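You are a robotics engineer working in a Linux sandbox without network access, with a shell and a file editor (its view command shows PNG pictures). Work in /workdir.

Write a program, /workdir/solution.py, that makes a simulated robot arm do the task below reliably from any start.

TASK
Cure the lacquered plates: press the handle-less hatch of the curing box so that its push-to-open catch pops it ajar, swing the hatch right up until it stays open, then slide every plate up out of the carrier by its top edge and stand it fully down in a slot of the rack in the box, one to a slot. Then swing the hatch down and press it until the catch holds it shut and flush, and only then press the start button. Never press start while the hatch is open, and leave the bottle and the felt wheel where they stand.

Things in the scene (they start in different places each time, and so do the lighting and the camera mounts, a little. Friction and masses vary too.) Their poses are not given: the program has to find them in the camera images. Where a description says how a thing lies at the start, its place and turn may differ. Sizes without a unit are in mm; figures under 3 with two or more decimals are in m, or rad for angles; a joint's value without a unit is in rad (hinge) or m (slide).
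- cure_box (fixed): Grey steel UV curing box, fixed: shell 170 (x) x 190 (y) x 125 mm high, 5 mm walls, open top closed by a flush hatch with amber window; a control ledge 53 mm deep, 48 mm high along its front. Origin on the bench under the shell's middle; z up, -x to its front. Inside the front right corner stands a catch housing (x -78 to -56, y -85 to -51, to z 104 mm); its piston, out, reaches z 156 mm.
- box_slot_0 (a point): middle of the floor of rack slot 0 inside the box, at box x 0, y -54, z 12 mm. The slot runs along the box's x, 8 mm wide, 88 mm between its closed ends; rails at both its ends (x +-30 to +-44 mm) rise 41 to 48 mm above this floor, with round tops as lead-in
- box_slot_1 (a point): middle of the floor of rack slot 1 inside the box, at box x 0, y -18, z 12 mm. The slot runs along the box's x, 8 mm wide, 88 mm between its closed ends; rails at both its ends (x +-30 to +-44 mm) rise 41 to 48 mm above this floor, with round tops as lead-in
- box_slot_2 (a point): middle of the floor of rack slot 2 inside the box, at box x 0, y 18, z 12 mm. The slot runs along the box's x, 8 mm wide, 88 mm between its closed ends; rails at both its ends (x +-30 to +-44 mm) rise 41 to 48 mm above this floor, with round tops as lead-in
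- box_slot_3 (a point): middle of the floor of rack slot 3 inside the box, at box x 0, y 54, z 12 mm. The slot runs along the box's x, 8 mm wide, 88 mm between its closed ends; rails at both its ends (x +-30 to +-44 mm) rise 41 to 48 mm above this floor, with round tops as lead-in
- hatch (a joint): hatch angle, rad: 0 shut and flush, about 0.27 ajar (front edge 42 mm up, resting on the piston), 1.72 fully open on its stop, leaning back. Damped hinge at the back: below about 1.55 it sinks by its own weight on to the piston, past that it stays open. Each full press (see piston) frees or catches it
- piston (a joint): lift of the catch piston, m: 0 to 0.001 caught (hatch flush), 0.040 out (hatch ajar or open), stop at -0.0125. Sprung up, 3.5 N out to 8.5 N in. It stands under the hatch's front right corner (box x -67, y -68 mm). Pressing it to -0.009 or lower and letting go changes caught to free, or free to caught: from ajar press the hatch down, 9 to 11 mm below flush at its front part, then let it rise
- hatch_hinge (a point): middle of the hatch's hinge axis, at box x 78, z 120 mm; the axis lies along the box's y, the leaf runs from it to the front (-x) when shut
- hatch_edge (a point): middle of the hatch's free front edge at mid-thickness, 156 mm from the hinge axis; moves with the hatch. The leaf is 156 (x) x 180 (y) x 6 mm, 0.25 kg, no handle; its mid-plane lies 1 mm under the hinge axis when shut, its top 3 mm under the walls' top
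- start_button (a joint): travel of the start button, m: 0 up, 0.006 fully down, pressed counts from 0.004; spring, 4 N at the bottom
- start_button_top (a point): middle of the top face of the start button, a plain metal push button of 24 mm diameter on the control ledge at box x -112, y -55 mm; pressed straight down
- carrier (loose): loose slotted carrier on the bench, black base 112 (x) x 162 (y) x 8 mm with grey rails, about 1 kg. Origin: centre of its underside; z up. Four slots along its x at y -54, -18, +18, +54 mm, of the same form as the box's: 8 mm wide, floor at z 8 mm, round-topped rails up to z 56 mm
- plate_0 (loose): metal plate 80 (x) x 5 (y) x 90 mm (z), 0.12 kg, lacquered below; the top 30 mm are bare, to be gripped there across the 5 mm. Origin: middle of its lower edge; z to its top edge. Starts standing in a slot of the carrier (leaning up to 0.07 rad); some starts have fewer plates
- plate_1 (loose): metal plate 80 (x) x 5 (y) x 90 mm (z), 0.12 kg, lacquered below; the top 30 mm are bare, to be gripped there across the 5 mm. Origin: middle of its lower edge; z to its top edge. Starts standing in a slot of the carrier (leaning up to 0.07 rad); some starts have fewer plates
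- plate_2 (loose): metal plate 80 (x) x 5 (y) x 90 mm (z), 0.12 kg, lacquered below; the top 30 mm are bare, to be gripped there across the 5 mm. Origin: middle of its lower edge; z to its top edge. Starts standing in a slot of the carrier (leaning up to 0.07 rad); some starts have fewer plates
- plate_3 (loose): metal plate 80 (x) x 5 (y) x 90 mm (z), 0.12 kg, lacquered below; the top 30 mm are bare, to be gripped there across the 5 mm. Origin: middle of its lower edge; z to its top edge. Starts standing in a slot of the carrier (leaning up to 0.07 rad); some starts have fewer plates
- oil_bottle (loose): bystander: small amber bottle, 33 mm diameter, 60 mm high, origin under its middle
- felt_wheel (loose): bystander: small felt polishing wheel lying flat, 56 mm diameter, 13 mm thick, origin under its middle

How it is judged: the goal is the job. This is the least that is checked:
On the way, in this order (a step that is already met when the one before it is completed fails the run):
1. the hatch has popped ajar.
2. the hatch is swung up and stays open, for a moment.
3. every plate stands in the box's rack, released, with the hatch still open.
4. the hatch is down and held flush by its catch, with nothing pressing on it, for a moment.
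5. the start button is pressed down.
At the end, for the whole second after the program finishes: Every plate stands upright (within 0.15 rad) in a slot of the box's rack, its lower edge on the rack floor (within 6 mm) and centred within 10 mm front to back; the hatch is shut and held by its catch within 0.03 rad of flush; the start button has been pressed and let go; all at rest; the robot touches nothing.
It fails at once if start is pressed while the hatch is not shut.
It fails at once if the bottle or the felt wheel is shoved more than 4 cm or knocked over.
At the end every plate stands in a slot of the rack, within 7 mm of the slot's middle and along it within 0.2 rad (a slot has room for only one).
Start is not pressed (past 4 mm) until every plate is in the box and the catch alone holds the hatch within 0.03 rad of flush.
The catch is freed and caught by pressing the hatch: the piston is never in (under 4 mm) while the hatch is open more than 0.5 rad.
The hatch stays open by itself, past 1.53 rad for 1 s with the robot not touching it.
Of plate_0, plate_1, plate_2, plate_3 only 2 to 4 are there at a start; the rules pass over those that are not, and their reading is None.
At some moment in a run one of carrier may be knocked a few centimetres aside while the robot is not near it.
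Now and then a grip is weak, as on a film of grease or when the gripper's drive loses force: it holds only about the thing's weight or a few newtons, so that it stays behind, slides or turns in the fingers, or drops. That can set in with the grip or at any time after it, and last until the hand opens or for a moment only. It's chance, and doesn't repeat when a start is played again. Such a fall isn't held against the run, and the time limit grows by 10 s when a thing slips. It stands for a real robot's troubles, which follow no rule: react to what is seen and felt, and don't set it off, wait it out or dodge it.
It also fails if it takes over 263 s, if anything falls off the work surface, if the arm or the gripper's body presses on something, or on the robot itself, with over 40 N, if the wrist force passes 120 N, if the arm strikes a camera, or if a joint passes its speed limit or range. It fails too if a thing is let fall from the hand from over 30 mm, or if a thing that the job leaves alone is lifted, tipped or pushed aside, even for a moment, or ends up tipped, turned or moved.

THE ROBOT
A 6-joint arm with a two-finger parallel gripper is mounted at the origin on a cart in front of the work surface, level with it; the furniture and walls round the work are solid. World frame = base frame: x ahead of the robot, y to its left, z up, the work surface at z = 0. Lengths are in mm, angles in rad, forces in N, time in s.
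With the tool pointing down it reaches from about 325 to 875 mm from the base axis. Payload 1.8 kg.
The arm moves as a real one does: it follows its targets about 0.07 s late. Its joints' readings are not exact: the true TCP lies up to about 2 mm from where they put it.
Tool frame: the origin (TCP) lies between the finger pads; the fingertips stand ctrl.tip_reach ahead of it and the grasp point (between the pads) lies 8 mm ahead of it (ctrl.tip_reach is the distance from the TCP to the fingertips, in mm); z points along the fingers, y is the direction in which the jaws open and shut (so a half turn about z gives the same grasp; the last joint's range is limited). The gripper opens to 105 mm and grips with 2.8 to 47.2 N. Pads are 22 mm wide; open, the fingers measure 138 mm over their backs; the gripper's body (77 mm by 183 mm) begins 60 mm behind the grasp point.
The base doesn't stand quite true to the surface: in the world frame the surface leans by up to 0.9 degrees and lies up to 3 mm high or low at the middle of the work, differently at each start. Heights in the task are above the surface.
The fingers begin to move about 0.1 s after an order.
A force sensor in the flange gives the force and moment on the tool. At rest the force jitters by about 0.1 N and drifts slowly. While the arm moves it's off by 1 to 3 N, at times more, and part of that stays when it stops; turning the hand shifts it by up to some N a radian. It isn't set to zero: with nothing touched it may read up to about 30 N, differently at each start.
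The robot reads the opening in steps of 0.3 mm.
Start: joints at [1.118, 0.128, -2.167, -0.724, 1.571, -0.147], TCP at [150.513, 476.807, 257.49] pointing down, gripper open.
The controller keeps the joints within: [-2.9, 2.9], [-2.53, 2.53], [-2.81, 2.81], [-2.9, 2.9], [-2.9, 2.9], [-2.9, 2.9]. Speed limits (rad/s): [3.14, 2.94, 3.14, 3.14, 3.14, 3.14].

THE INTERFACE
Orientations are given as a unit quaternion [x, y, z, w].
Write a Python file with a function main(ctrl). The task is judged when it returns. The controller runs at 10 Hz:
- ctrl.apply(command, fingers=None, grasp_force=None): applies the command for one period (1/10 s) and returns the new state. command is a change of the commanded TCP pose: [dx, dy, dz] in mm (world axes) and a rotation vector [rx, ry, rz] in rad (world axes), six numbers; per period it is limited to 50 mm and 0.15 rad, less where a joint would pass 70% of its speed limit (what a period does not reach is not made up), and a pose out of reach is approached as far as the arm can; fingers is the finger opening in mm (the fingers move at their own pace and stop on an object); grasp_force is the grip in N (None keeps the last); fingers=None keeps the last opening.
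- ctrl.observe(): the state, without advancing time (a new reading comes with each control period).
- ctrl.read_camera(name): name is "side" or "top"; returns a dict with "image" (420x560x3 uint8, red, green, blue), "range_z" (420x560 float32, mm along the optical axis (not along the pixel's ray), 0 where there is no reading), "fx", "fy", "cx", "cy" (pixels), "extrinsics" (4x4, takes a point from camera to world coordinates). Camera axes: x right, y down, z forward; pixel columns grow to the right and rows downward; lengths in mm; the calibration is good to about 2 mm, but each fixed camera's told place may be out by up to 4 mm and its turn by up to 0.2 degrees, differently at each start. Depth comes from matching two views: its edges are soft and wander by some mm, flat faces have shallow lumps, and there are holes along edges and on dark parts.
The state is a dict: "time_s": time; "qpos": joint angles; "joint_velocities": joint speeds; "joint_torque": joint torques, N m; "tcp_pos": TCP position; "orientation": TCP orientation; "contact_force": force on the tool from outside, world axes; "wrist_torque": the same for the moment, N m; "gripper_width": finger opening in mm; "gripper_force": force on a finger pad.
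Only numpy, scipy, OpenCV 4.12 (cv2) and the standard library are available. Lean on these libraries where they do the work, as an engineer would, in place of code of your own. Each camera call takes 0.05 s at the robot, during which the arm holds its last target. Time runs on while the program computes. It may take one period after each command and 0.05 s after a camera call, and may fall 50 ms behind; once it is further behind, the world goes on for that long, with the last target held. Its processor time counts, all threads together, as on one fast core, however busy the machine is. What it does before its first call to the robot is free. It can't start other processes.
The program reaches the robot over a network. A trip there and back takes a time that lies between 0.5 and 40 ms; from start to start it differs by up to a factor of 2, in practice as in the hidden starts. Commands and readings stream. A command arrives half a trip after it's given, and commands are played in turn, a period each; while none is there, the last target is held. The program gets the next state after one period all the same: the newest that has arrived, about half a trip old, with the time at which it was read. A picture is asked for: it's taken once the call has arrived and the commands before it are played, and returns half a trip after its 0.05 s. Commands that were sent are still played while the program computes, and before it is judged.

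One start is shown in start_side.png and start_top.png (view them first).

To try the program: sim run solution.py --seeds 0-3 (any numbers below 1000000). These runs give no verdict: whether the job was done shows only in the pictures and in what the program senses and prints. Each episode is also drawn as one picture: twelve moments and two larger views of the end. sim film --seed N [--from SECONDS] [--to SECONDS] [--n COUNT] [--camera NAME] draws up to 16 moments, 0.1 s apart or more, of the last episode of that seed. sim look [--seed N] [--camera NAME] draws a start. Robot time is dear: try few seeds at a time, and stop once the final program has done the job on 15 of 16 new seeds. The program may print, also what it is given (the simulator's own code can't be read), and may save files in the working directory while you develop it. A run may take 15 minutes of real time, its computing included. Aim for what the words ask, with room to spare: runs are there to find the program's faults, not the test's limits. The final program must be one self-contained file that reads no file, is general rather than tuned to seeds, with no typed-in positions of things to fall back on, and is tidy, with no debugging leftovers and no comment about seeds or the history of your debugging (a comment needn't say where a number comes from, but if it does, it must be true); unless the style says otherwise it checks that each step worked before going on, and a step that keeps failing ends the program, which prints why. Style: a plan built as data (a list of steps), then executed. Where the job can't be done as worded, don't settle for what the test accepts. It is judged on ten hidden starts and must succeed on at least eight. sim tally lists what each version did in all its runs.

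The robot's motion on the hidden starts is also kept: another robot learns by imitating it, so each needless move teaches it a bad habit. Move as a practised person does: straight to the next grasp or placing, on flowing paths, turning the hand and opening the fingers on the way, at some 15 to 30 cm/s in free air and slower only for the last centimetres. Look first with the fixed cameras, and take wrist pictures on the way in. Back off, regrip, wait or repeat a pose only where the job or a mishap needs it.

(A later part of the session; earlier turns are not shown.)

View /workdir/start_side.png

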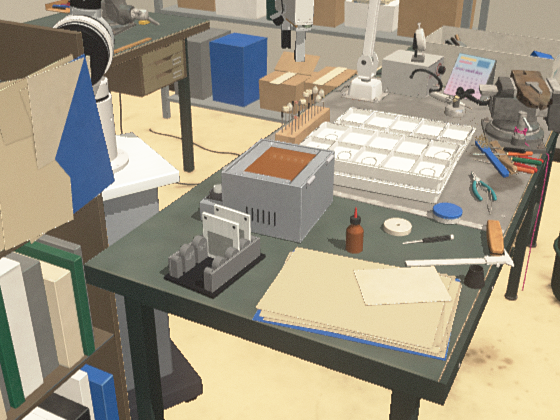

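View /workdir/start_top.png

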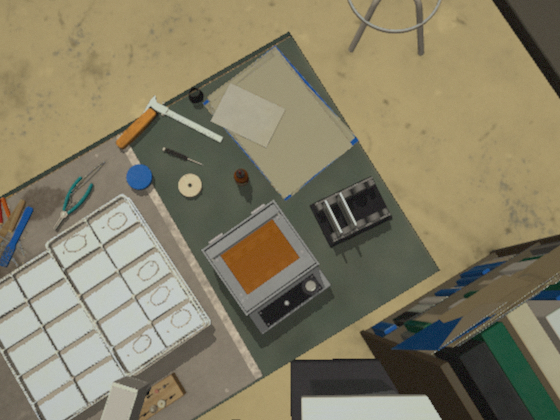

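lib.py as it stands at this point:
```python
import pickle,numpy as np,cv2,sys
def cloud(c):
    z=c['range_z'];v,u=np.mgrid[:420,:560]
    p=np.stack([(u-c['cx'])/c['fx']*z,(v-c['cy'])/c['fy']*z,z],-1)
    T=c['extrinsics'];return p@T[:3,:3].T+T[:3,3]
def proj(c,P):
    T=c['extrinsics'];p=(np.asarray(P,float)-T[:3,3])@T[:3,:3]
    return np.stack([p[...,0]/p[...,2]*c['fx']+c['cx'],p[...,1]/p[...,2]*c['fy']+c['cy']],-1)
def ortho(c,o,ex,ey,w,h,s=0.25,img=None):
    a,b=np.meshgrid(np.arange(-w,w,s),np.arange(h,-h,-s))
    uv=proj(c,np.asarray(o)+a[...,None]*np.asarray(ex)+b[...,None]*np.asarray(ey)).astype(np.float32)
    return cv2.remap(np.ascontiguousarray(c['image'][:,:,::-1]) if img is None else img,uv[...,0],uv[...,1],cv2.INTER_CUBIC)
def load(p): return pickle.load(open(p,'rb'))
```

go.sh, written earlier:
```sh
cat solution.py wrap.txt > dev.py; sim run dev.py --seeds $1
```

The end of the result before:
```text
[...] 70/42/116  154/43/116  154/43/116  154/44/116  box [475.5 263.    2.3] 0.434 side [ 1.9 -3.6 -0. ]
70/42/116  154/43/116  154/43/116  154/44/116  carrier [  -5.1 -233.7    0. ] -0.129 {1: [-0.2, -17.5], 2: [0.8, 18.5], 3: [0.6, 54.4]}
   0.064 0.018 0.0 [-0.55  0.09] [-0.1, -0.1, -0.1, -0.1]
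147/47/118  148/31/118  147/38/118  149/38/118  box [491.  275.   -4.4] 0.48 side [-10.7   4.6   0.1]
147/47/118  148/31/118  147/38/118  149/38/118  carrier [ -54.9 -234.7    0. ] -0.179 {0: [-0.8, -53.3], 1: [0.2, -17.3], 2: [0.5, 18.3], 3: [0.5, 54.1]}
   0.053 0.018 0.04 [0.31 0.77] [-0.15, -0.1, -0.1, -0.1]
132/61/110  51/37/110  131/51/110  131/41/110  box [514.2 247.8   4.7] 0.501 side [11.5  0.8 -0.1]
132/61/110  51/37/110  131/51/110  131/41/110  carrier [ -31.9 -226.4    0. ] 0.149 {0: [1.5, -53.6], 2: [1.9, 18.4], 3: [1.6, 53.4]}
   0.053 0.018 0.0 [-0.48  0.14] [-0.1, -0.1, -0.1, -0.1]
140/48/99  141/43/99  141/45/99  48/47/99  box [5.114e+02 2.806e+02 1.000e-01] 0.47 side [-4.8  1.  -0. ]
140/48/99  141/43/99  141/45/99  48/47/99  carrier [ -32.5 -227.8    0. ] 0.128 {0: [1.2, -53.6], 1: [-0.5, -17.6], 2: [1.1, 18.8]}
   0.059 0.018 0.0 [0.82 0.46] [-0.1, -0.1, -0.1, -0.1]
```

```bash
cd /workdir; sed -i '/print("   ridge"/d' solution.py; sh go.sh 0
```

```text
seed 0: ran (30.24 s, 0.07 s of it while the program computed)
  peaks (forces smoothed over 0.04 s; joint_speed as a share of its limit): {'wrist_N': 40.92, 'joint_speed': 0.69}
  printed:
    LOG 372298
    box [471.7 270.4   4.1] 0.422 side [-2.2  1.9  0. ]
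    bottom [-5.4840e+01  1.7000e-01  1.0812e+02  0.0000e+00  1.0000e-02 -0.0000e+00] [-56.    0.  105.5   0.    0.    0. ] [-23.8   1.7  33.6]
    hand [ 2.17 -1.    0.02] -0.0087 0.19
    hatch 0.26
    hatch 1.6400000000000001
    carrier [  13.8 -226.9    0. ] 0.092 {0: [-0.7, -52.5], 2: [0.4, 19.1], 3: [-1.6, 54.8]}
    tilt -0.1
    grip 4.742999999999999 [0.1 0.  0.8] [-0.01  0.52 -0.68 -0.   -0.    0.  ]
    hand [-0.25  0.37  0.02] -0.007 0.17
    seat 4.742999999999999 [-0.2  1.   6.7] [ 0.79  0.46 -0.82  0.    0.    0.  ]
    hand [ 0.17  0.44 -0.02] -0.0064 0.15
    carrier [  13.6 -226.5    0. ] 0.094 {0: [-0.8, -52.9], 2: [0.4, 18.7]}
    tilt -0.1
    grip 4.742999999999999 [0.4 0.  0.6] [-0.19  0.63 -0.85  0.   -0.    0.  ]
    hand [-0.41  0.92  0.03] -0.0064 0.13
    seat 4.742999999999999 [1.4 0.1 4.7] [ 0.7   0.4  -0.91  0.    0.   -0.  ]
    hand [ 0.06 -4.3  -0.01] -0.0069 0.12
    carrier [  13.6 -226.7    0. ] 0.09 {0: [-0.5, -52.7]}
    tilt -0.1
    grip 4.742999999999999 [ 0.2 -0.6 -0.1] [-0.11  0.69 -0.84 -0.   -0.    0.  ]
    hand [-0.78  1.03  0.07] -0.0108 0.39
    seat 4.742999999999999 [-0.5  0.3  5.3] [ 0.72  0.41 -0.91  0.    0.   -0.  ]
    hand [ 0.02  0.23 -0.  ] -0.0066 0.08
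    Traceback (most recent call last):
      File "/workdir/dev.py", line 628, in main
        try: _main(_Log(ctrl))
             ~~~~~^^^^^^^^^^^^
      File "/workdir/dev.py", line 592, in main
        job.load_plate(slot)
        ~~~~~~~~~~~~~~^^^^^^
      File "/workdir/dev.py", line 550, in load_plate
        self.see_carrier()
        ~~~~~~~~~~~~~~~~^^
      File "/workdir/dev.py", line 449, in see_carrier
        raise StepFailed("the carrier is not to be seen")
    program.StepFailed: the carrier is not to be seen
seed 0 drawn, picture: /workdir/pics/film_11_0.png
1 run
```

```bash
cd /workdir; cat >> lib.py <<'E'
def readlog(tag):
    out=[];f=open(f'data/run_{tag}.pkl','rb')
    try:
        while 1: out.append(pickle.load(f))
    except Exception: pass
    return out
E
cat > tr.py <<'E'
from lib import *
from scipy.spatial.transform import Rotation as R
np.set_printoptions(precision=1,suppress=True,linewidth=220,floatmode='fixed')
L=readlog(sys.argv[1]);t0,t1=map(float,sys.argv[2:4])
for e in L:
    st=e[2];t=st['time_s']
    if not t0<=t<=t1: continue
    if e[0]=='c': print(f'{t:.2f} CAM',e[3],e[1][:3]);continue
    _,n,st,cmd,fi,rot,pos,tg,z=e
    tip=(st['tcp_pos']+R.from_quat(st['orientation']).as_matrix()[:,2]*19-pos)@rot
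    print(f'{t:.2f}',n[1][:6],n[2][:10],'prev',tg[:3],'%.2f'%tg[4],'at',tip,'F',(st['contact_force']-z)@rot,'M',np.round(st['wrist_torque']@rot*100).astype(int),'w%.1f g%.0f'%(st['gripper_width'],st['gripper_force']),'q34 %.2f %.2f'%tuple(st['qpos'][2:4]))
E
python3 tr.py 372298 1.5 16
```

View /workdir/pics/film_11_0.png

```text
1.50 move pop_hatch prev [-98.8  89.7 202.8] -0.00 at [-95.9  87.9 207.8] F [ 4.6 -3.4  0.4] M [-11 -25  -7] w0.6 g0 q34 -2.31 -0.86
1.60 move pop_hatch prev [-88.0  67.1 200.1] -0.00 at [-88.1  64.9 202.2] F [ 3.9 -4.0  0.0] M [-14 -22  -7] w0.6 g0 q34 -2.31 -0.87
1.70 move pop_hatch prev [-77.2  44.5 197.3] -0.00 at [-77.9  42.5 198.6] F [ 4.0 -5.5  0.6] M [-17 -23  -9] w0.6 g0 q34 -2.30 -0.88
1.80 move pop_hatch prev [-67.0  23.0 189.5] -0.00 at [-67.1  22.0 191.7] F [ 3.6 -6.0  0.7] M [-25 -25  -9] w0.6 g0 q34 -2.30 -0.92
1.90 move pop_hatch prev [-60.0   8.3 173.6] -0.00 at [-56.6   7.7 178.8] F [ 5.4 -7.7  1.7] M [-26 -30  -9] w0.6 g0 q34 -2.30 -0.98
2.00 move pop_hatch prev [-56.8   1.6 153.7] -0.00 at [-52.6   1.1 159.2] F [ 4.7 -7.5  0.5] M [-24 -27  -8] w0.6 g0 q34 -2.31 -1.05
2.10 move pop_hatch prev [-56.1   0.1 139.9] -0.00 at [-53.5  -0.3 142.7] F [ 4.2 -6.9  0.1] M [-22 -25  -9] w0.6 g0 q34 -2.32 -1.10
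2.20 feel_d press_hatc prev [-56.0   0.0 134.0] 0.00 at [-53.8  -0.1 136.4] F [-0.2  0.2  0.1] M [-21 -26  -9] w0.6 g0 q34 -2.33 -1.12
2.30 feel_d press_hatc prev [-56.0   0.0 132.5] 0.00 at [-53.7   0.0 135.9] F [0.0 0.5 0.7] M [-19 -25  -8] w0.6 g0 q34 -2.33 -1.13
2.40 feel_d press_hatc prev [-56.0   0.0 131.0] 0.00 at [-53.7   0.1 135.2] F [0.1 0.2 0.5] M [-20 -25  -9] w0.6 g0 q34 -2.33 -1.14
2.50 feel_d press_hatc prev [-56.0   0.0 129.5] 0.00 at [-54.4   0.2 132.6] F [ 0.0 -0.1  0.4] M [-22 -25  -8] w0.6 g0 q34 -2.34 -1.15
2.60 feel_d press_hatc prev [-56.0   0.0 128.0] 0.00 at [-55.0   0.2 129.8] F [ 0.1 -0.2  0.5] M [-22 -25  -8] w0.6 g0 q34 -2.34 -1.15
2.70 feel_d press_hatc prev [-56.0   0.0 126.5] 0.00 at [-55.3   0.2 127.5] F [0.3 0.2 0.1] M [-22 -25  -9] w0.6 g0 q34 -2.34 -1.16
2.80 feel_d press_hatc prev [-56.0   0.0 125.0] 0.00 at [-55.4   0.2 125.8] F [ 0.4 -0.1  0.2] M [-21 -26  -9] w0.6 g0 q34 -2.34 -1.17
2.90 feel_d press_hatc prev [-56.0   0.0 123.5] 0.00 at [-55.5   0.2 124.3] F [ 0.4 -0.3  0.6] M [-21 -26  -9] w0.6 g0 q34 -2.34 -1.17
3.00 feel_d press_hatc prev [-56.0   0.0 122.0] 0.00 at [-55.5   0.2 122.7] F [-0.0 -0.4  0.6] M [-21 -26  -8] w0.6 g0 q34 -2.34 -1.18
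3.10 feel_d press_hatc prev [-56.0   0.0 120.5] 0.00 at [-55.5   0.2 121.2] F [0.8 0.2 0.6] M [-20 -25  -9] w0.6 g0 q34 -2.34 -1.18
3.20 feel_d press_hatc prev [-56.0   0.0 119.0] 0.00 at [-55.5   0.2 119.8] F [-5.7 -0.3  7.9] M [-13  86  -3] w0.6 g4 q34 -2.34 -1.19
3.30 feel_d press_hatc prev [-56.0   0.0 117.5] 0.00 at [-55.4   0.2 118.6] F [-6.4  0.2  8.7] M [-10  95  -3] w0.6 g4 q34 -2.35 -1.20
3.40 feel_d press_hatc prev [-56.0   0.0 116.0] 0.00 at [-55.5   0.2 117.1] F [-7.0  0.5  9.4] M [ -6 101  -4] w0.6 g4 q34 -2.35 -1.20
3.50 feel_d press_hatc prev [-56.0   0.0 114.5] 0.00 at [-55.4   0.2 115.7] F [-6.7  1.2  9.4] M [  0 102  -4] w0.6 g5 q34 -2.35 -1.21
3.60 feel_d press_hatc prev [-56.0   0.0 113.0] 0.00 at [-55.3   0.2 114.2] F [-7.1  1.3  9.2] M [  1 102  -5] w0.6 g5 q34 -2.35 -1.21
3.70 feel_d press_hatc prev [-56.0   0.0 111.5] 0.00 at [-55.3   0.2 112.8] F [-6.7  1.2  9.7] M [ 3 94 -7] w0.6 g5 q34 -2.35 -1.22
3.80 feel_d press_hatc prev [-56.0   0.0 110.0] 0.00 at [-55.2   0.2 111.4] F [-6.6  1.0 10.2] M [ 5 94 -6] w0.6 g5 q34 -2.35 -1.23
3.90 feel_d press_hatc prev [-56.0   0.0 108.5] 0.00 at [-55.2   0.2 109.9] F [-6.8  0.4 10.2] M [-4 97 -7] w0.6 g5 q34 -2.35 -1.23
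4.00 feel_d press_hatc prev [-56.0   0.0 107.0] 0.00 at [-55.0   0.2 108.6] F [-13.1   1.6  18.9] M [  4 207  -7] w0.6 g10 q34 -2.35 -1.24
4.10 hold press_hatc prev [-56.0   0.0 105.5] 0.00 at [-54.9   0.2 108.1] F [-25.5   1.6  35.6] M [ 10 430  -8] w0.6 g19 q34 -2.35 -1.25
4.20 hold press_hatc prev [-56.0   0.0 105.5] 0.00 at [-54.8   0.2 108.1] F [-23.8   1.7  33.6] M [  8 401  -7] w0.6 g18 q34 -2.35 -1.25
4.28 CAM top ['look', 'pop_hatch']
4.38 move pop_hatch prev [-53.8  -1.0 108.8] 0.00 at [-52.7  -0.8 111.4] F [-23.7   1.6  33.5] M [  8 401  -7] w0.6 g17 q34 -2.35 -1.25
4.47 move pop_hatch prev [-53.8  -1.0 112.6] 0.00 at [-53.3  -0.8 112.3] F [7.2 0.6 7.5] M [ -14 -158  -10] w0.6 g4 q34 -2.35 -1.24
4.58 move pop_hatch prev [-53.8  -1.0 118.7] 0.00 at [-55.2  -0.7 116.1] F [ 4.6 -0.3  4.4] M [ -28 -116  -10] w0.6 g3 q34 -2.35 -1.22
4.67 move pop_hatch prev [-54.0  -1.0 124.4] 0.00 at [-55.1  -0.7 122.7] F [-3.7 -0.7  1.6] M [-22  39  -5] w0.6 g2 q34 -2.35 -1.20
4.78 move pop_hatch prev [-54.9  -0.8 133.1] 0.03 at [-55.2  -0.3 132.3] F [ 1.0 -0.8  0.4] M [-27 -47 -10] w0.6 g1 q34 -2.36 -1.21
4.88 move pop_hatch prev [-56.4  -0.6 147.7] 0.06 at [-57.6   0.3 146.7] F [ 0.1 -0.7 -0.4] M [-21 -20  -9] w0.6 g0 q34 -2.39 -1.23
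4.97 move pop_hatch prev [-58.4  -0.3 166.9] 0.11 at [-59.0   1.0 166.2] F [ 0.2 -0.7  1.3] M [-21 -16 -11] w0.6 g0 q34 -2.41 -1.26
5.08 move pop_hatch prev [-61.3  -0.0 179.2] 0.16 at [-60.4   1.5 181.8] F [ 0.3 -0.6  1.8] M [-21 -15 -11] w0.6 g0 q34 -2.45 -1.34
5.17 move pop_hatch prev [-66.7   0.0 180.2] 0.22 at [-64.5   1.4 188.2] F [-0.3 -1.1  2.6] M [-19  -7 -12] w0.6 g0 q34 -2.51 -1.50
5.28 move pop_hatch prev [-73.1   0.0 178.4] 0.29 at [-71.1   1.3 186.5] F [-0.0 -0.6  3.2] M [-18   0 -12] w0.6 g0 q34 -2.58 -1.70
5.38 move pop_hatch prev [-79.6   0.0 176.6] 0.36 at [-78.1   1.3 182.7] F [0.0 0.3 4.1] M [-17   6 -13] w0.6 g0 q34 -2.64 -1.91
5.47 move pop_hatch prev [-85.3   0.0 175.0] 0.42 at [-84.4   1.2 178.3] F [-0.6  0.0  4.7] M [-16  12 -15] w0.6 g0 q34 -2.69 -2.11
5.58 move pop_hatch prev [-89.1   0.0 173.4] 0.46 at [-88.6   1.1 173.3] F [-0.9  0.1  5.6] M [-15  13 -14] w0.6 g0 q34 -2.71 -2.26
5.67 move pop_hatch prev [-90.7   0.0 165.7] 0.48 at [-90.4   1.1 165.1] F [-0.2 -0.3  5.4] M [-15  15 -14] w0.6 g0 q34 -2.72 -2.35
5.75 CAM side ['look', 'pop_hatch']
5.85 move raise_hatc prev [-90.8   0.0 161.5] 0.48 at [-90.8   1.0 160.3] F [-0.4 -0.1  4.6] M [-15  14 -14] w0.6 g0 q34 -2.72 -2.39
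5.95 move raise_hatc prev [-89.0   0.0 158.1] 0.48 at [-89.5   0.9 160.9] F [-0.8 -0.4  6.0] M [-15  16 -15] w0.6 g0 q34 -2.72 -2.40
6.05 move raise_hatc prev [-84.6   0.0 149.6] 0.48 at [-85.1   0.6 153.4] F [-0.7  0.0  5.7] M [-14  14 -13] w0.6 g0 q34 -2.70 -2.42
6.15 move raise_hatc prev [-80.1   0.0 141.0] 0.48 at [-81.4   0.3 142.3] F [-0.7  0.3  4.2] M [-14  19 -14] w0.6 g0 q34 -2.68 -2.43
6.25 move raise_hatc prev [-76.1   0.0 139.4] 0.48 at [-77.2  -0.0 139.7] F [-1.2 -0.1  4.3] M [-16  16 -14] w0.6 g0 q34 -2.67 -2.42
6.35 move raise_hatc prev [-72.7   0.0 147.8] 0.48 at [-75.0  -0.1 143.6] F [-10.7   0.7   5.3] M [ -5 156  -6] w0.6 g4 q34 -2.66 -2.36
6.45 move raise_hatc prev [-69.0   0.0 156.9] 0.48 at [-71.1  -0.1 155.2] F [-13.1   2.7   7.1] M [ 21 177   9] w0.6 g5 q34 -2.66 -2.30
6.55 move raise_hatc prev [-64.7   0.0 166.8] 0.48 at [-66.7  -0.3 165.2] F [-11.0   1.3   6.5] M [  8 130   1] w0.6 g3 q34 -2.64 -2.22
6.65 move raise_hatc prev [-60.4   0.0 175.9] 0.46 at [-61.9  -0.6 173.8] F [-7.1  0.7  5.8] M [  2 101  -2] w0.6 g3 q34 -2.62 -2.10
6.75 move raise_hatc prev [-55.6   0.0 184.9] 0.43 at [-56.5  -0.9 183.4] F [-3.9  1.7  4.5] M [14 57  6] w0.6 g1 q34 -2.59 -1.96
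6.85 move raise_hatc prev [-50.2   0.0 193.6] 0.40 at [-50.4  -1.7 193.0] F [-1.9  1.2  4.3] M [ 9 42  2] w0.6 g1 q34 -2.56 -1.81
6.95 move raise_hatc prev [-43.6   0.0 202.8] 0.36 at [-43.4  -2.5 202.4] F [-3.3  1.7  4.0] M [ 8 43  2] w0.6 g1 q34 -2.51 -1.66
7.05 move raise_hatc prev [-35.3   0.0 212.6] 0.32 at [-34.7  -3.5 212.4] F [-2.0  0.7  3.1] M [ 1 27 -2] w0.6 g1 q34 -2.45 -1.50
7.15 move raise_hatc prev [-25.7   0.0 222.0] 0.28 at [-24.7  -3.9 222.5] F [-0.5  0.7  3.0] M [-11  18  -8] w0.6 g0 q34 -2.38 -1.34
7.25 move raise_hatc prev [-15.4   0.0 230.4] 0.24 at [-14.2  -3.9 230.9] F [-1.6  1.2  1.1] M [-7 16 -6] w0.6 g1 q34 -2.31 -1.20
7.35 move raise_hatc prev [ -4.3   0.0 237.9] 0.19 at [ -2.8  -4.0 238.1] F [-1.1  0.3  3.5] M [-6 15 -6] w0.6 g1 q34 -2.23 -1.07
7.45 move raise_hatc prev [  7.3   0.0 244.4] 0.15 at [  8.8  -4.2 245.4] F [-0.9  1.1  0.3] M [-21   5 -10] w0.6 g0 q34 -2.15 -0.95
7.55 move raise_hatc prev [ 19.5   0.0 249.7] 0.11 at [ 21.4  -4.4 253.8] F [-0.1  0.0  0.6] M [-20  -3  -8] w0.6 g0 q34 -2.07 -0.84
7.65 move raise_hatc prev [ 32.1   0.0 254.0] 0.07 at [ 34.2  -4.5 258.6] F [-1.7  0.1  0.3] M [-17  -7  -8] w0.6 g0 q34 -1.98 -0.74
7.75 move raise_hatc prev [ 45.2   0.0 257.0] 0.02 at [ 48.1  -4.6 261.6] F [-1.5  0.6  0.4] M [-19 -10  -8] w0.6 g0 q34 -1.90 -0.64
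7.85 move raise_hatc prev [ 61.4   0.0 258.7] 0.00 at [ 63.8  -4.8 263.0] F [ 0.7 -0.1  1.4] M [-20 -22  -8] w0.6 g0 q34 -1.83 -0.59
7.95 move raise_hatc prev [ 72.9   0.0 258.8] 0.00 at [ 74.2  -5.0 260.8] F [0.3 0.2 0.7] M [-22 -29  -8] w0.6 g0 q34 -1.79 -0.57
8.03 CAM side ['look', 'raise_hatch']
8.10 CAM top ['look', 'see_carrier', 'raise_hatch']
8.20 move load_plate prev [ 76.9   0.0 258.7] 0.00 at [ 77.2  -1.8 259.3] F [-0.1 -0.1  0.1] M [-20 -25  -9] w0.6 g0 q34 -1.77 -0.56
8.30 move load_plate prev [ 73.6  -1.9 258.4] 0.00 at [ 74.7  -1.8 258.2] F [ 2.0 -0.6  0.9] M [-21 -36  -8] w8.1 g0 q34 -1.78 -0.56
8.40 move load_plate prev [ 63.9  -7.3 257.3] -0.00 at [ 62.6  -3.4 254.4] F [0.8 0.9 0.8] M [-13 -31  -9] w17.6 g0 q34 -1.82 -0.57
8.50 move load_plate prev [ 49.0 -18.0 254.0] -0.00 at [ 48.1 -13.7 252.2] F [0.5 1.6 0.5] M [-13 -27  -9] w18.7 g0 q34 -1.87 -0.60
8.60 move load_plate prev [ 33.8 -36.5 245.7] -0.01 at [ 34.6 -32.3 246.2] F [-0.6  0.1 -0.1] M [-17 -19  -9] w19.0 g0 q34 -1.92 -0.62
8.70 move load_plate prev [ 26.3 -58.5 233.2] -0.02 at [ 27.6 -54.5 237.2] F [-0.9 -0.1  0.8] M [-17 -24  -9] w19.0 g0 q34 -1.95 -0.64
8.80 move load_plate prev [ 22.6 -80.7 219.7] -0.04 at [ 24.6 -77.3 225.9] F [ 0.9  0.8 -0.1] M [-19 -29  -7] w19.0 g0 q34 -1.97 -0.67
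8.90 move load_plate prev [  19.0 -102.9  206.1] -0.05 at [ 21.2 -99.7 211.2] F [-0.3 -0.0 -0.5] M [-19 -31  -7] w19.0 g0 q34 -1.98 -0.69
9.00 move load_plate prev [  15.3 -125.1  192.5] -0.07 at [  17.8 -122.0  196.9] F [-0.7  0.3  0.7] M [-18 -31  -7] w19.0 g0 q34 -1.99 -0.71
9.10 move load_plate prev [  11.6 -146.8  178.1] -0.08 at [  15.2 -143.4  182.5] F [-0.9  0.7  0.1] M [-22 -32  -7] w19.0 g0 q34 -1.99 -0.73
9.20 move load_plate prev [   8.8 -163.8  158.0] -0.09 at [  13.4 -159.8  163.2] F [-0.3 -0.6 -0.4] M [-25 -32  -6] w19.0 g0 q34 -2.01 -0.78
9.30 move load_plate prev [   7.5 -171.9  134.5] -0.10 at [  11.6 -167.5  139.3] F [-0.6  0.0 -1.4] M [-22 -34  -6] w19.0 g0 q34 -2.02 -0.84
9.40 move load_plate prev [   7.2 -173.3  116.5] -0.10 at [  10.2 -168.5  119.2] F [-1.1  1.1 -0.4] M [-19 -34  -6] w19.0 g0 q34 -2.03 -0.89
9.50 move load_plate prev [   7.2 -173.3  106.0] -0.10 at [  10.1 -168.6  108.1] F [ 0.7  0.1 -0.5] M [-17 -36  -6] w19.0 g0 q34 -2.04 -0.92
9.60 move load_plate prev [   7.2 -173.3   98.8] -0.10 at [  10.5 -169.1  101.7] F [ 1.5 -0.7  1.0] M [-16 -35  -7] w19.0 g0 q34 -2.04 -0.95
9.70 move load_plate prev [   7.2 -173.3   91.5] -0.10 at [   9.9 -170.8   94.6] F [ 1.3 -0.2  0.0] M [-19 -35  -7] w19.0 g0 q34 -2.05 -0.97
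9.80 move load_plate prev [   7.2 -173.3   84.3] -0.10 at [   9.0 -171.9   86.0] F [ 1.2 -0.0  0.2] M [-18 -35  -7] w19.0 g0 q34 -2.05 -0.99
9.90 move load_plate prev [   7.2 -173.3   77.1] -0.10 at [   8.0 -172.4   77.7] F [ 0.7  0.4 -0.5] M [-19 -36  -6] w19.0 g0 q34 -2.06 -1.01
10.00 hold load_plate prev [   7.2 -173.3   73.0] -0.10 at [   7.1 -172.6   72.6] F [ 1.0  0.0 -0.9] M [-19 -35  -6] w19.0 g0 q34 -2.06 -1.02
10.10 hold load_plate prev [   7.2 -173.3   73.0] -0.10 at [   7.2 -172.7   72.3] F [-0.2 -0.1  0.7] M [-18 -34  -6] w19.0 g0 q34 -2.06 -1.02
10.20 hold load_plate prev [   7.2 -173.3   73.0] -0.10 at [   7.2 -172.8   72.3] F [ 0.0 -0.1  0.8] M [-17 -35  -7] w11.2 g0 q34 -2.06 -1.02
10.30 hold load_plate prev [   7.2 -173.3   73.0] -0.10 at [   7.2 -172.8   72.3] F [ 0.1 -0.1  0.9] M [-15 -36  -8] w4.7 g40 q34 -2.06 -1.02
10.40 hold load_plate prev [   7.2 -173.3   73.0] -0.10 at [   7.2 -172.8   72.3] F [0.1 0.0 0.8] M [-15 -37  -8] w4.7 g40 q34 -2.06 -1.02
10.47 CAM top ['look', 'load_plate']
10.55 CAM side ['look', 'load_plate']
10.65 move load_plate prev [   7.2 -173.3   73.0] -0.10 at [   7.3 -172.8   72.8] F [-0.0 -0.4 -1.0] M [-17 -36  -7] w4.7 g40 q34 -2.06 -1.02
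10.75 move load_plate prev [   7.2 -173.3   77.1] -0.10 at [   7.3 -172.8   77.5] F [-0.3 -0.7 -1.3] M [-19 -40  -6] w4.7 g40 q34 -2.06 -1.01
10.85 move load_plate prev [   7.2 -173.3   89.0] -0.10 at [   4.9 -171.9   88.0] F [-0.6 -0.7 -2.1] M [-19 -39  -6] w4.7 g40 q34 -2.06 -0.98
10.95 move load_plate prev [   7.2 -173.3  103.1] -0.10 at [   4.0 -171.5  102.8] F [ 0.6 -1.8 -1.3] M [-35 -41  -3] w4.7 g40 q34 -2.06 -0.94
11.05 move load_plate prev [   7.2 -173.3  117.3] -0.10 at [   4.1 -171.4  117.7] F [ 1.1 -0.5 -1.2] M [-20 -37  -7] w4.7 g40 q34 -2.05 -0.89
11.15 move load_plate prev [   7.2 -173.3  132.8] -0.10 at [   3.6 -171.1  133.2] F [-0.6  0.1 -2.6] M [-20 -38  -7] w4.7 g40 q34 -2.03 -0.84
11.25 move load_plate prev [   7.2 -173.3  155.8] -0.10 at [   3.3 -170.8  154.9] F [ 0.2  0.3 -1.6] M [-19 -38  -7] w4.7 g40 q34 -2.01 -0.77
11.35 move load_plate prev [   7.2 -172.4  183.0] -0.10 at [   4.1 -170.8  182.4] F [-0.5 -0.4  0.1] M [-19 -38  -7] w4.7 g40 q34 -1.99 -0.69
11.45 move load_plate prev [   6.9 -163.8  201.5] -0.10 at [   4.0 -166.4  203.2] F [-0.2 -2.7 -0.8] M [-34 -36  -6] w4.7 g40 q34 -1.97 -0.64
11.55 move load_plate prev [   6.4 -146.1  210.8] -0.10 at [   3.8 -149.7  212.4] F [-0.9 -2.0 -1.0] M [-30 -30  -6] w4.7 g40 q34 -1.97 -0.61
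11.65 move load_plate prev [   5.5 -119.3  212.0] -0.10 at [   6.9 -124.1  216.6] F [ 1.0 -1.9  1.2] M [-25 -41  -7] w4.7 g40 q34 -1.97 -0.61
11.75 move load_plate prev [  4.6 -91.1 212.0] -0.10 at [  6.3 -95.3 215.6] F [-0.2 -2.5 -0.5] M [-20 -34  -6] w4.7 g40 q34 -1.98 -0.61
11.85 move load_plate prev [  3.7 -63.0 212.0] -0.10 at [  5.6 -66.8 215.1] F [-0.8 -1.8  0.0] M [-22 -35  -8] w4.7 g40 q34 -1.98 -0.61
11.95 move load_plate prev [  2.8 -34.8 212.0] -0.10 at [  5.1 -38.5 215.2] F [ 1.6 -2.9 -0.9] M [-23 -37  -7] w4.7 g40 q34 -1.98 -0.61
12.05 move load_plate prev [  1.9  -6.7 212.0] -0.10 at [  3.3 -10.3 214.5] F [ 0.4 -1.1 -1.9] M [-23 -38  -7] w4.7 g40 q34 -1.98 -0.60
12.15 move load_plate prev [  1.1  20.9 212.0] -0.10 at [  0.5  16.4 214.1] F [ 1.1 -1.4 -0.3] M [-16 -38  -9] w4.7 g40 q34 -1.98 -0.60
12.25 move load_plate prev [  0.4  41.3 208.4] -0.10 at [ -1.5  36.0 210.8] F [-0.5  0.4 -0.9] M [-12 -25  -8] w4.7 g40 q34 -1.98 -0.61
12.35 move load_plate prev [  0.1  51.8 196.1] -0.10 at [  2.4  46.2 203.4] F [ 1.2 -0.1  0.3] M [-13 -39  -9] w4.7 g40 q34 -1.99 -0.65
12.45 move load_plate prev [  0.0  54.0 184.1] -0.10 at [  1.4  48.4 189.8] F [-0.8 -0.5 -0.4] M [-20 -35  -7] w4.7 g40 q34 -2.00 -0.68
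12.53 CAM side ['look', 'load_plate']
12.62 move load_plate prev [  0.0  54.0 180.0] -0.10 at [  1.3  50.6 182.2] F [ 0.1 -1.2 -0.1] M [-22 -35  -7] w4.7 g40 q34 -2.01 -0.70
12.72 move load_plate prev [  0.0  54.0 175.5] -0.10 at [  2.4  52.3 178.8] F [ 0.0 -1.2  1.3] M [-22 -35  -7] w4.7 g40 q34 -2.01 -0.72
12.82 move load_plate prev [  0.0  54.0 162.2] -0.10 at [  2.6  53.0 165.7] F [-0.0 -1.2  0.5] M [-22 -35  -7] w4.7 g40 q34 -2.03 -0.76
12.93 move load_plate prev [  0.0  54.0 143.8] -0.10 at [  1.4  53.0 146.4] F [ 0.1 -1.9 -1.3] M [-23 -38  -8] w4.7 g40 q34 -2.05 -0.81
13.03 move load_plate prev [  0.0  54.0 133.0] -0.10 at [  0.1  52.9 132.6] F [-0.3 -0.2  0.1] M [-21 -36  -6] w4.7 g40 q34 -2.06 -0.85
13.12 move load_plate prev [  0.0  54.0 126.4] -0.10 at [  0.8  53.2 126.6] F [-0.3  0.6  1.6] M [-24 -36  -7] w4.7 g40 q34 -2.06 -0.87
13.22 move load_plate prev [  0.0  54.0 119.7] -0.10 at [  1.4  53.8 121.5] F [-0.3  0.5  1.4] M [-23 -37  -7] w4.7 g40 q34 -2.07 -0.89
13.32 move load_plate prev [  0.0  54.0 113.0] -0.10 at [  1.2  54.1 114.4] F [-0.0  0.2  1.2] M [-21 -36  -7] w4.7 g40 q34 -2.07 -0.91
13.43 move load_plate prev [  0.0  54.0 106.2] -0.10 at [  0.8  54.2 106.7] F [0.4 1.3 1.5] M [-21 -36  -8] w4.7 g40 q34 -2.07 -0.93
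13.53 move load_plate prev [ 0.0 54.0 99.5] -0.10 at [ 0.6 54.2 99.4] F [-0.1  1.3  0.9] M [-21 -37  -6] w4.7 g40 q34 -2.08 -0.95
13.62 move load_plate prev [ 0.0 54.0 92.8] -0.10 at [ 0.5 54.3 92.6] F [-0.5  0.7  0.5] M [-24 -36  -7] w4.7 g40 q34 -2.08 -0.97
13.72 move load_plate prev [ 0.0 54.0 86.1] -0.10 at [ 0.4 54.4 85.9] F [-0.4  1.2  0.7] M [-22 -38  -8] w4.7 g40 q34 -2.08 -0.99
13.82 feel_d load_plate prev [ 0.0 54.0 81.0] -0.10 at [-0.0 54.4 80.6] F [-0.5  0.8  0.5] M [-22 -37  -8] w4.7 g40 q34 -2.09 -1.01
13.93 feel_d load_plate prev [ 0.0 54.0 79.5] -0.10 at [ 0.0 54.4 79.0] F [-0.3  0.7  1.2] M [-22 -35  -7] w4.7 g40 q34 -2.09 -1.01
14.03 feel_d load_plate prev [ 0.0 54.0 78.0] -0.10 at [ 0.8 54.5 79.1] F [-0.3  0.9  1.2] M [-23 -37  -7] w4.7 g40 q34 -2.09 -1.01
14.12 feel_d load_plate prev [ 0.0 54.0 76.5] -0.10 at [ 0.9 54.5 77.9] F [-0.1  1.0  1.2] M [-22 -36  -7] w4.7 g40 q34 -2.09 -1.02
14.22 feel_d load_plate prev [ 0.0 54.0 75.0] -0.10 at [ 0.8 54.5 76.2] F [-0.2  1.0  6.7] M [-23  -3  -6] w4.7 g40 q34 -2.09 -1.02
14.32 hold load_plate prev [ 0.0 54.0 73.5] -0.10 at [ 2.0 54.5 76.1] F [-3.3  0.7 17.9] M [-27 112  -7] w4.7 g40 q34 -2.09 -1.03
14.43 hold load_plate prev [ 0.0 54.0 73.5] -0.10 at [ 1.6 54.5 75.5] F [-0.3  0.6  2.1] M [-23 -33  -7] w12.6 g0 q34 -2.09 -1.03
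14.50 CAM top ['look', 'load_plate']
14.57 CAM top ['look', 'see_carrier', 'load_plate']
14.68 move load_plate prev [ 0.0 54.0 73.5] -0.10 at [ 1.4 54.5 75.0] F [0.1 0.7 2.3] M [-22 -35  -7] w19.0 g0 q34 -2.09 -1.03
14.78 move load_plate prev [ 0.0 54.0 77.6] -0.10 at [-2.1 54.3 74.2] F [0.4 0.5 1.2] M [-22 -38  -7] w19.0 g0 q34 -2.09 -1.01
14.88 move load_plate prev [ 0.0 54.0 89.8] -0.10 at [-5.2 54.2 83.7] F [-0.1  0.0  0.0] M [-23 -39  -8] w19.0 g0 q34 -2.09 -0.97
14.97 move load_plate prev [  0.0  54.0 105.1] -0.10 at [-6.4 54.2 99.9] F [-0.5  1.4  0.6] M [-23 -36  -7] w19.0 g0 q34 -2.08 -0.93
15.07 move load_plate prev [  0.0  54.0 125.1] -0.10 at [ -5.8  54.4 120.6] F [-0.2  1.4  1.5] M [-23 -36  -7] w19.0 g0 q34 -2.07 -0.86
15.18 move load_plate prev [  0.1  52.2 147.9] -0.10 at [ -4.9  54.4 143.3] F [0.2 2.4 2.5] M [-16 -34  -7] w19.0 g0 q34 -2.05 -0.80
15.28 move load_plate prev [  0.6  42.1 160.8] -0.10 at [ -3.5  46.7 158.4] F [0.1 2.3 2.3] M [-13 -33  -7] w19.0 g0 q34 -2.04 -0.76
15.38 move load_plate prev [  1.5  22.2 164.8] -0.10 at [ -1.4  26.8 162.8] F [-0.1  1.2  2.5] M [-15 -33  -8] w19.0 g0 q34 -2.04 -0.75
15.47 move load_plate prev [  2.8  -5.3 164.5] -0.10 at [  1.9  -0.6 163.3] F [0.1 1.3 2.2] M [-20 -36  -6] w19.0 g0 q34 -2.04 -0.75
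15.57 move load_plate prev [  4.1 -33.5 164.3] -0.10 at [  3.7 -29.3 163.5] F [-0.8  0.7  2.1] M [-20 -36  -7] w19.0 g0 q34 -2.04 -0.75
15.68 move load_plate prev [  5.5 -61.8 164.1] -0.10 at [  4.1 -57.6 163.8] F [1.1 0.9 1.6] M [-18 -36  -7] w19.0 g0 q34 -2.04 -0.75
15.78 move load_plate prev [  6.8 -90.0 163.9] -0.10 at [  3.7 -85.3 163.2] F [0.3 2.2 1.7] M [-18 -33  -6] w19.0 g0 q34 -2.04 -0.75
15.88 move load_plate prev [   8.1 -118.3  163.7] -0.10 at [   5.8 -113.4  163.3] F [0.4 1.6 1.4] M [-18 -36  -7] w19.0 g0 q34 -2.03 -0.75
15.97 move load_plate prev [   9.5 -146.5  163.5] -0.10 at [   8.2 -141.6  163.5] F [0.3 2.4 1.7] M [-18 -36  -7] w19.0 g0 q34 -2.01 -0.75
```

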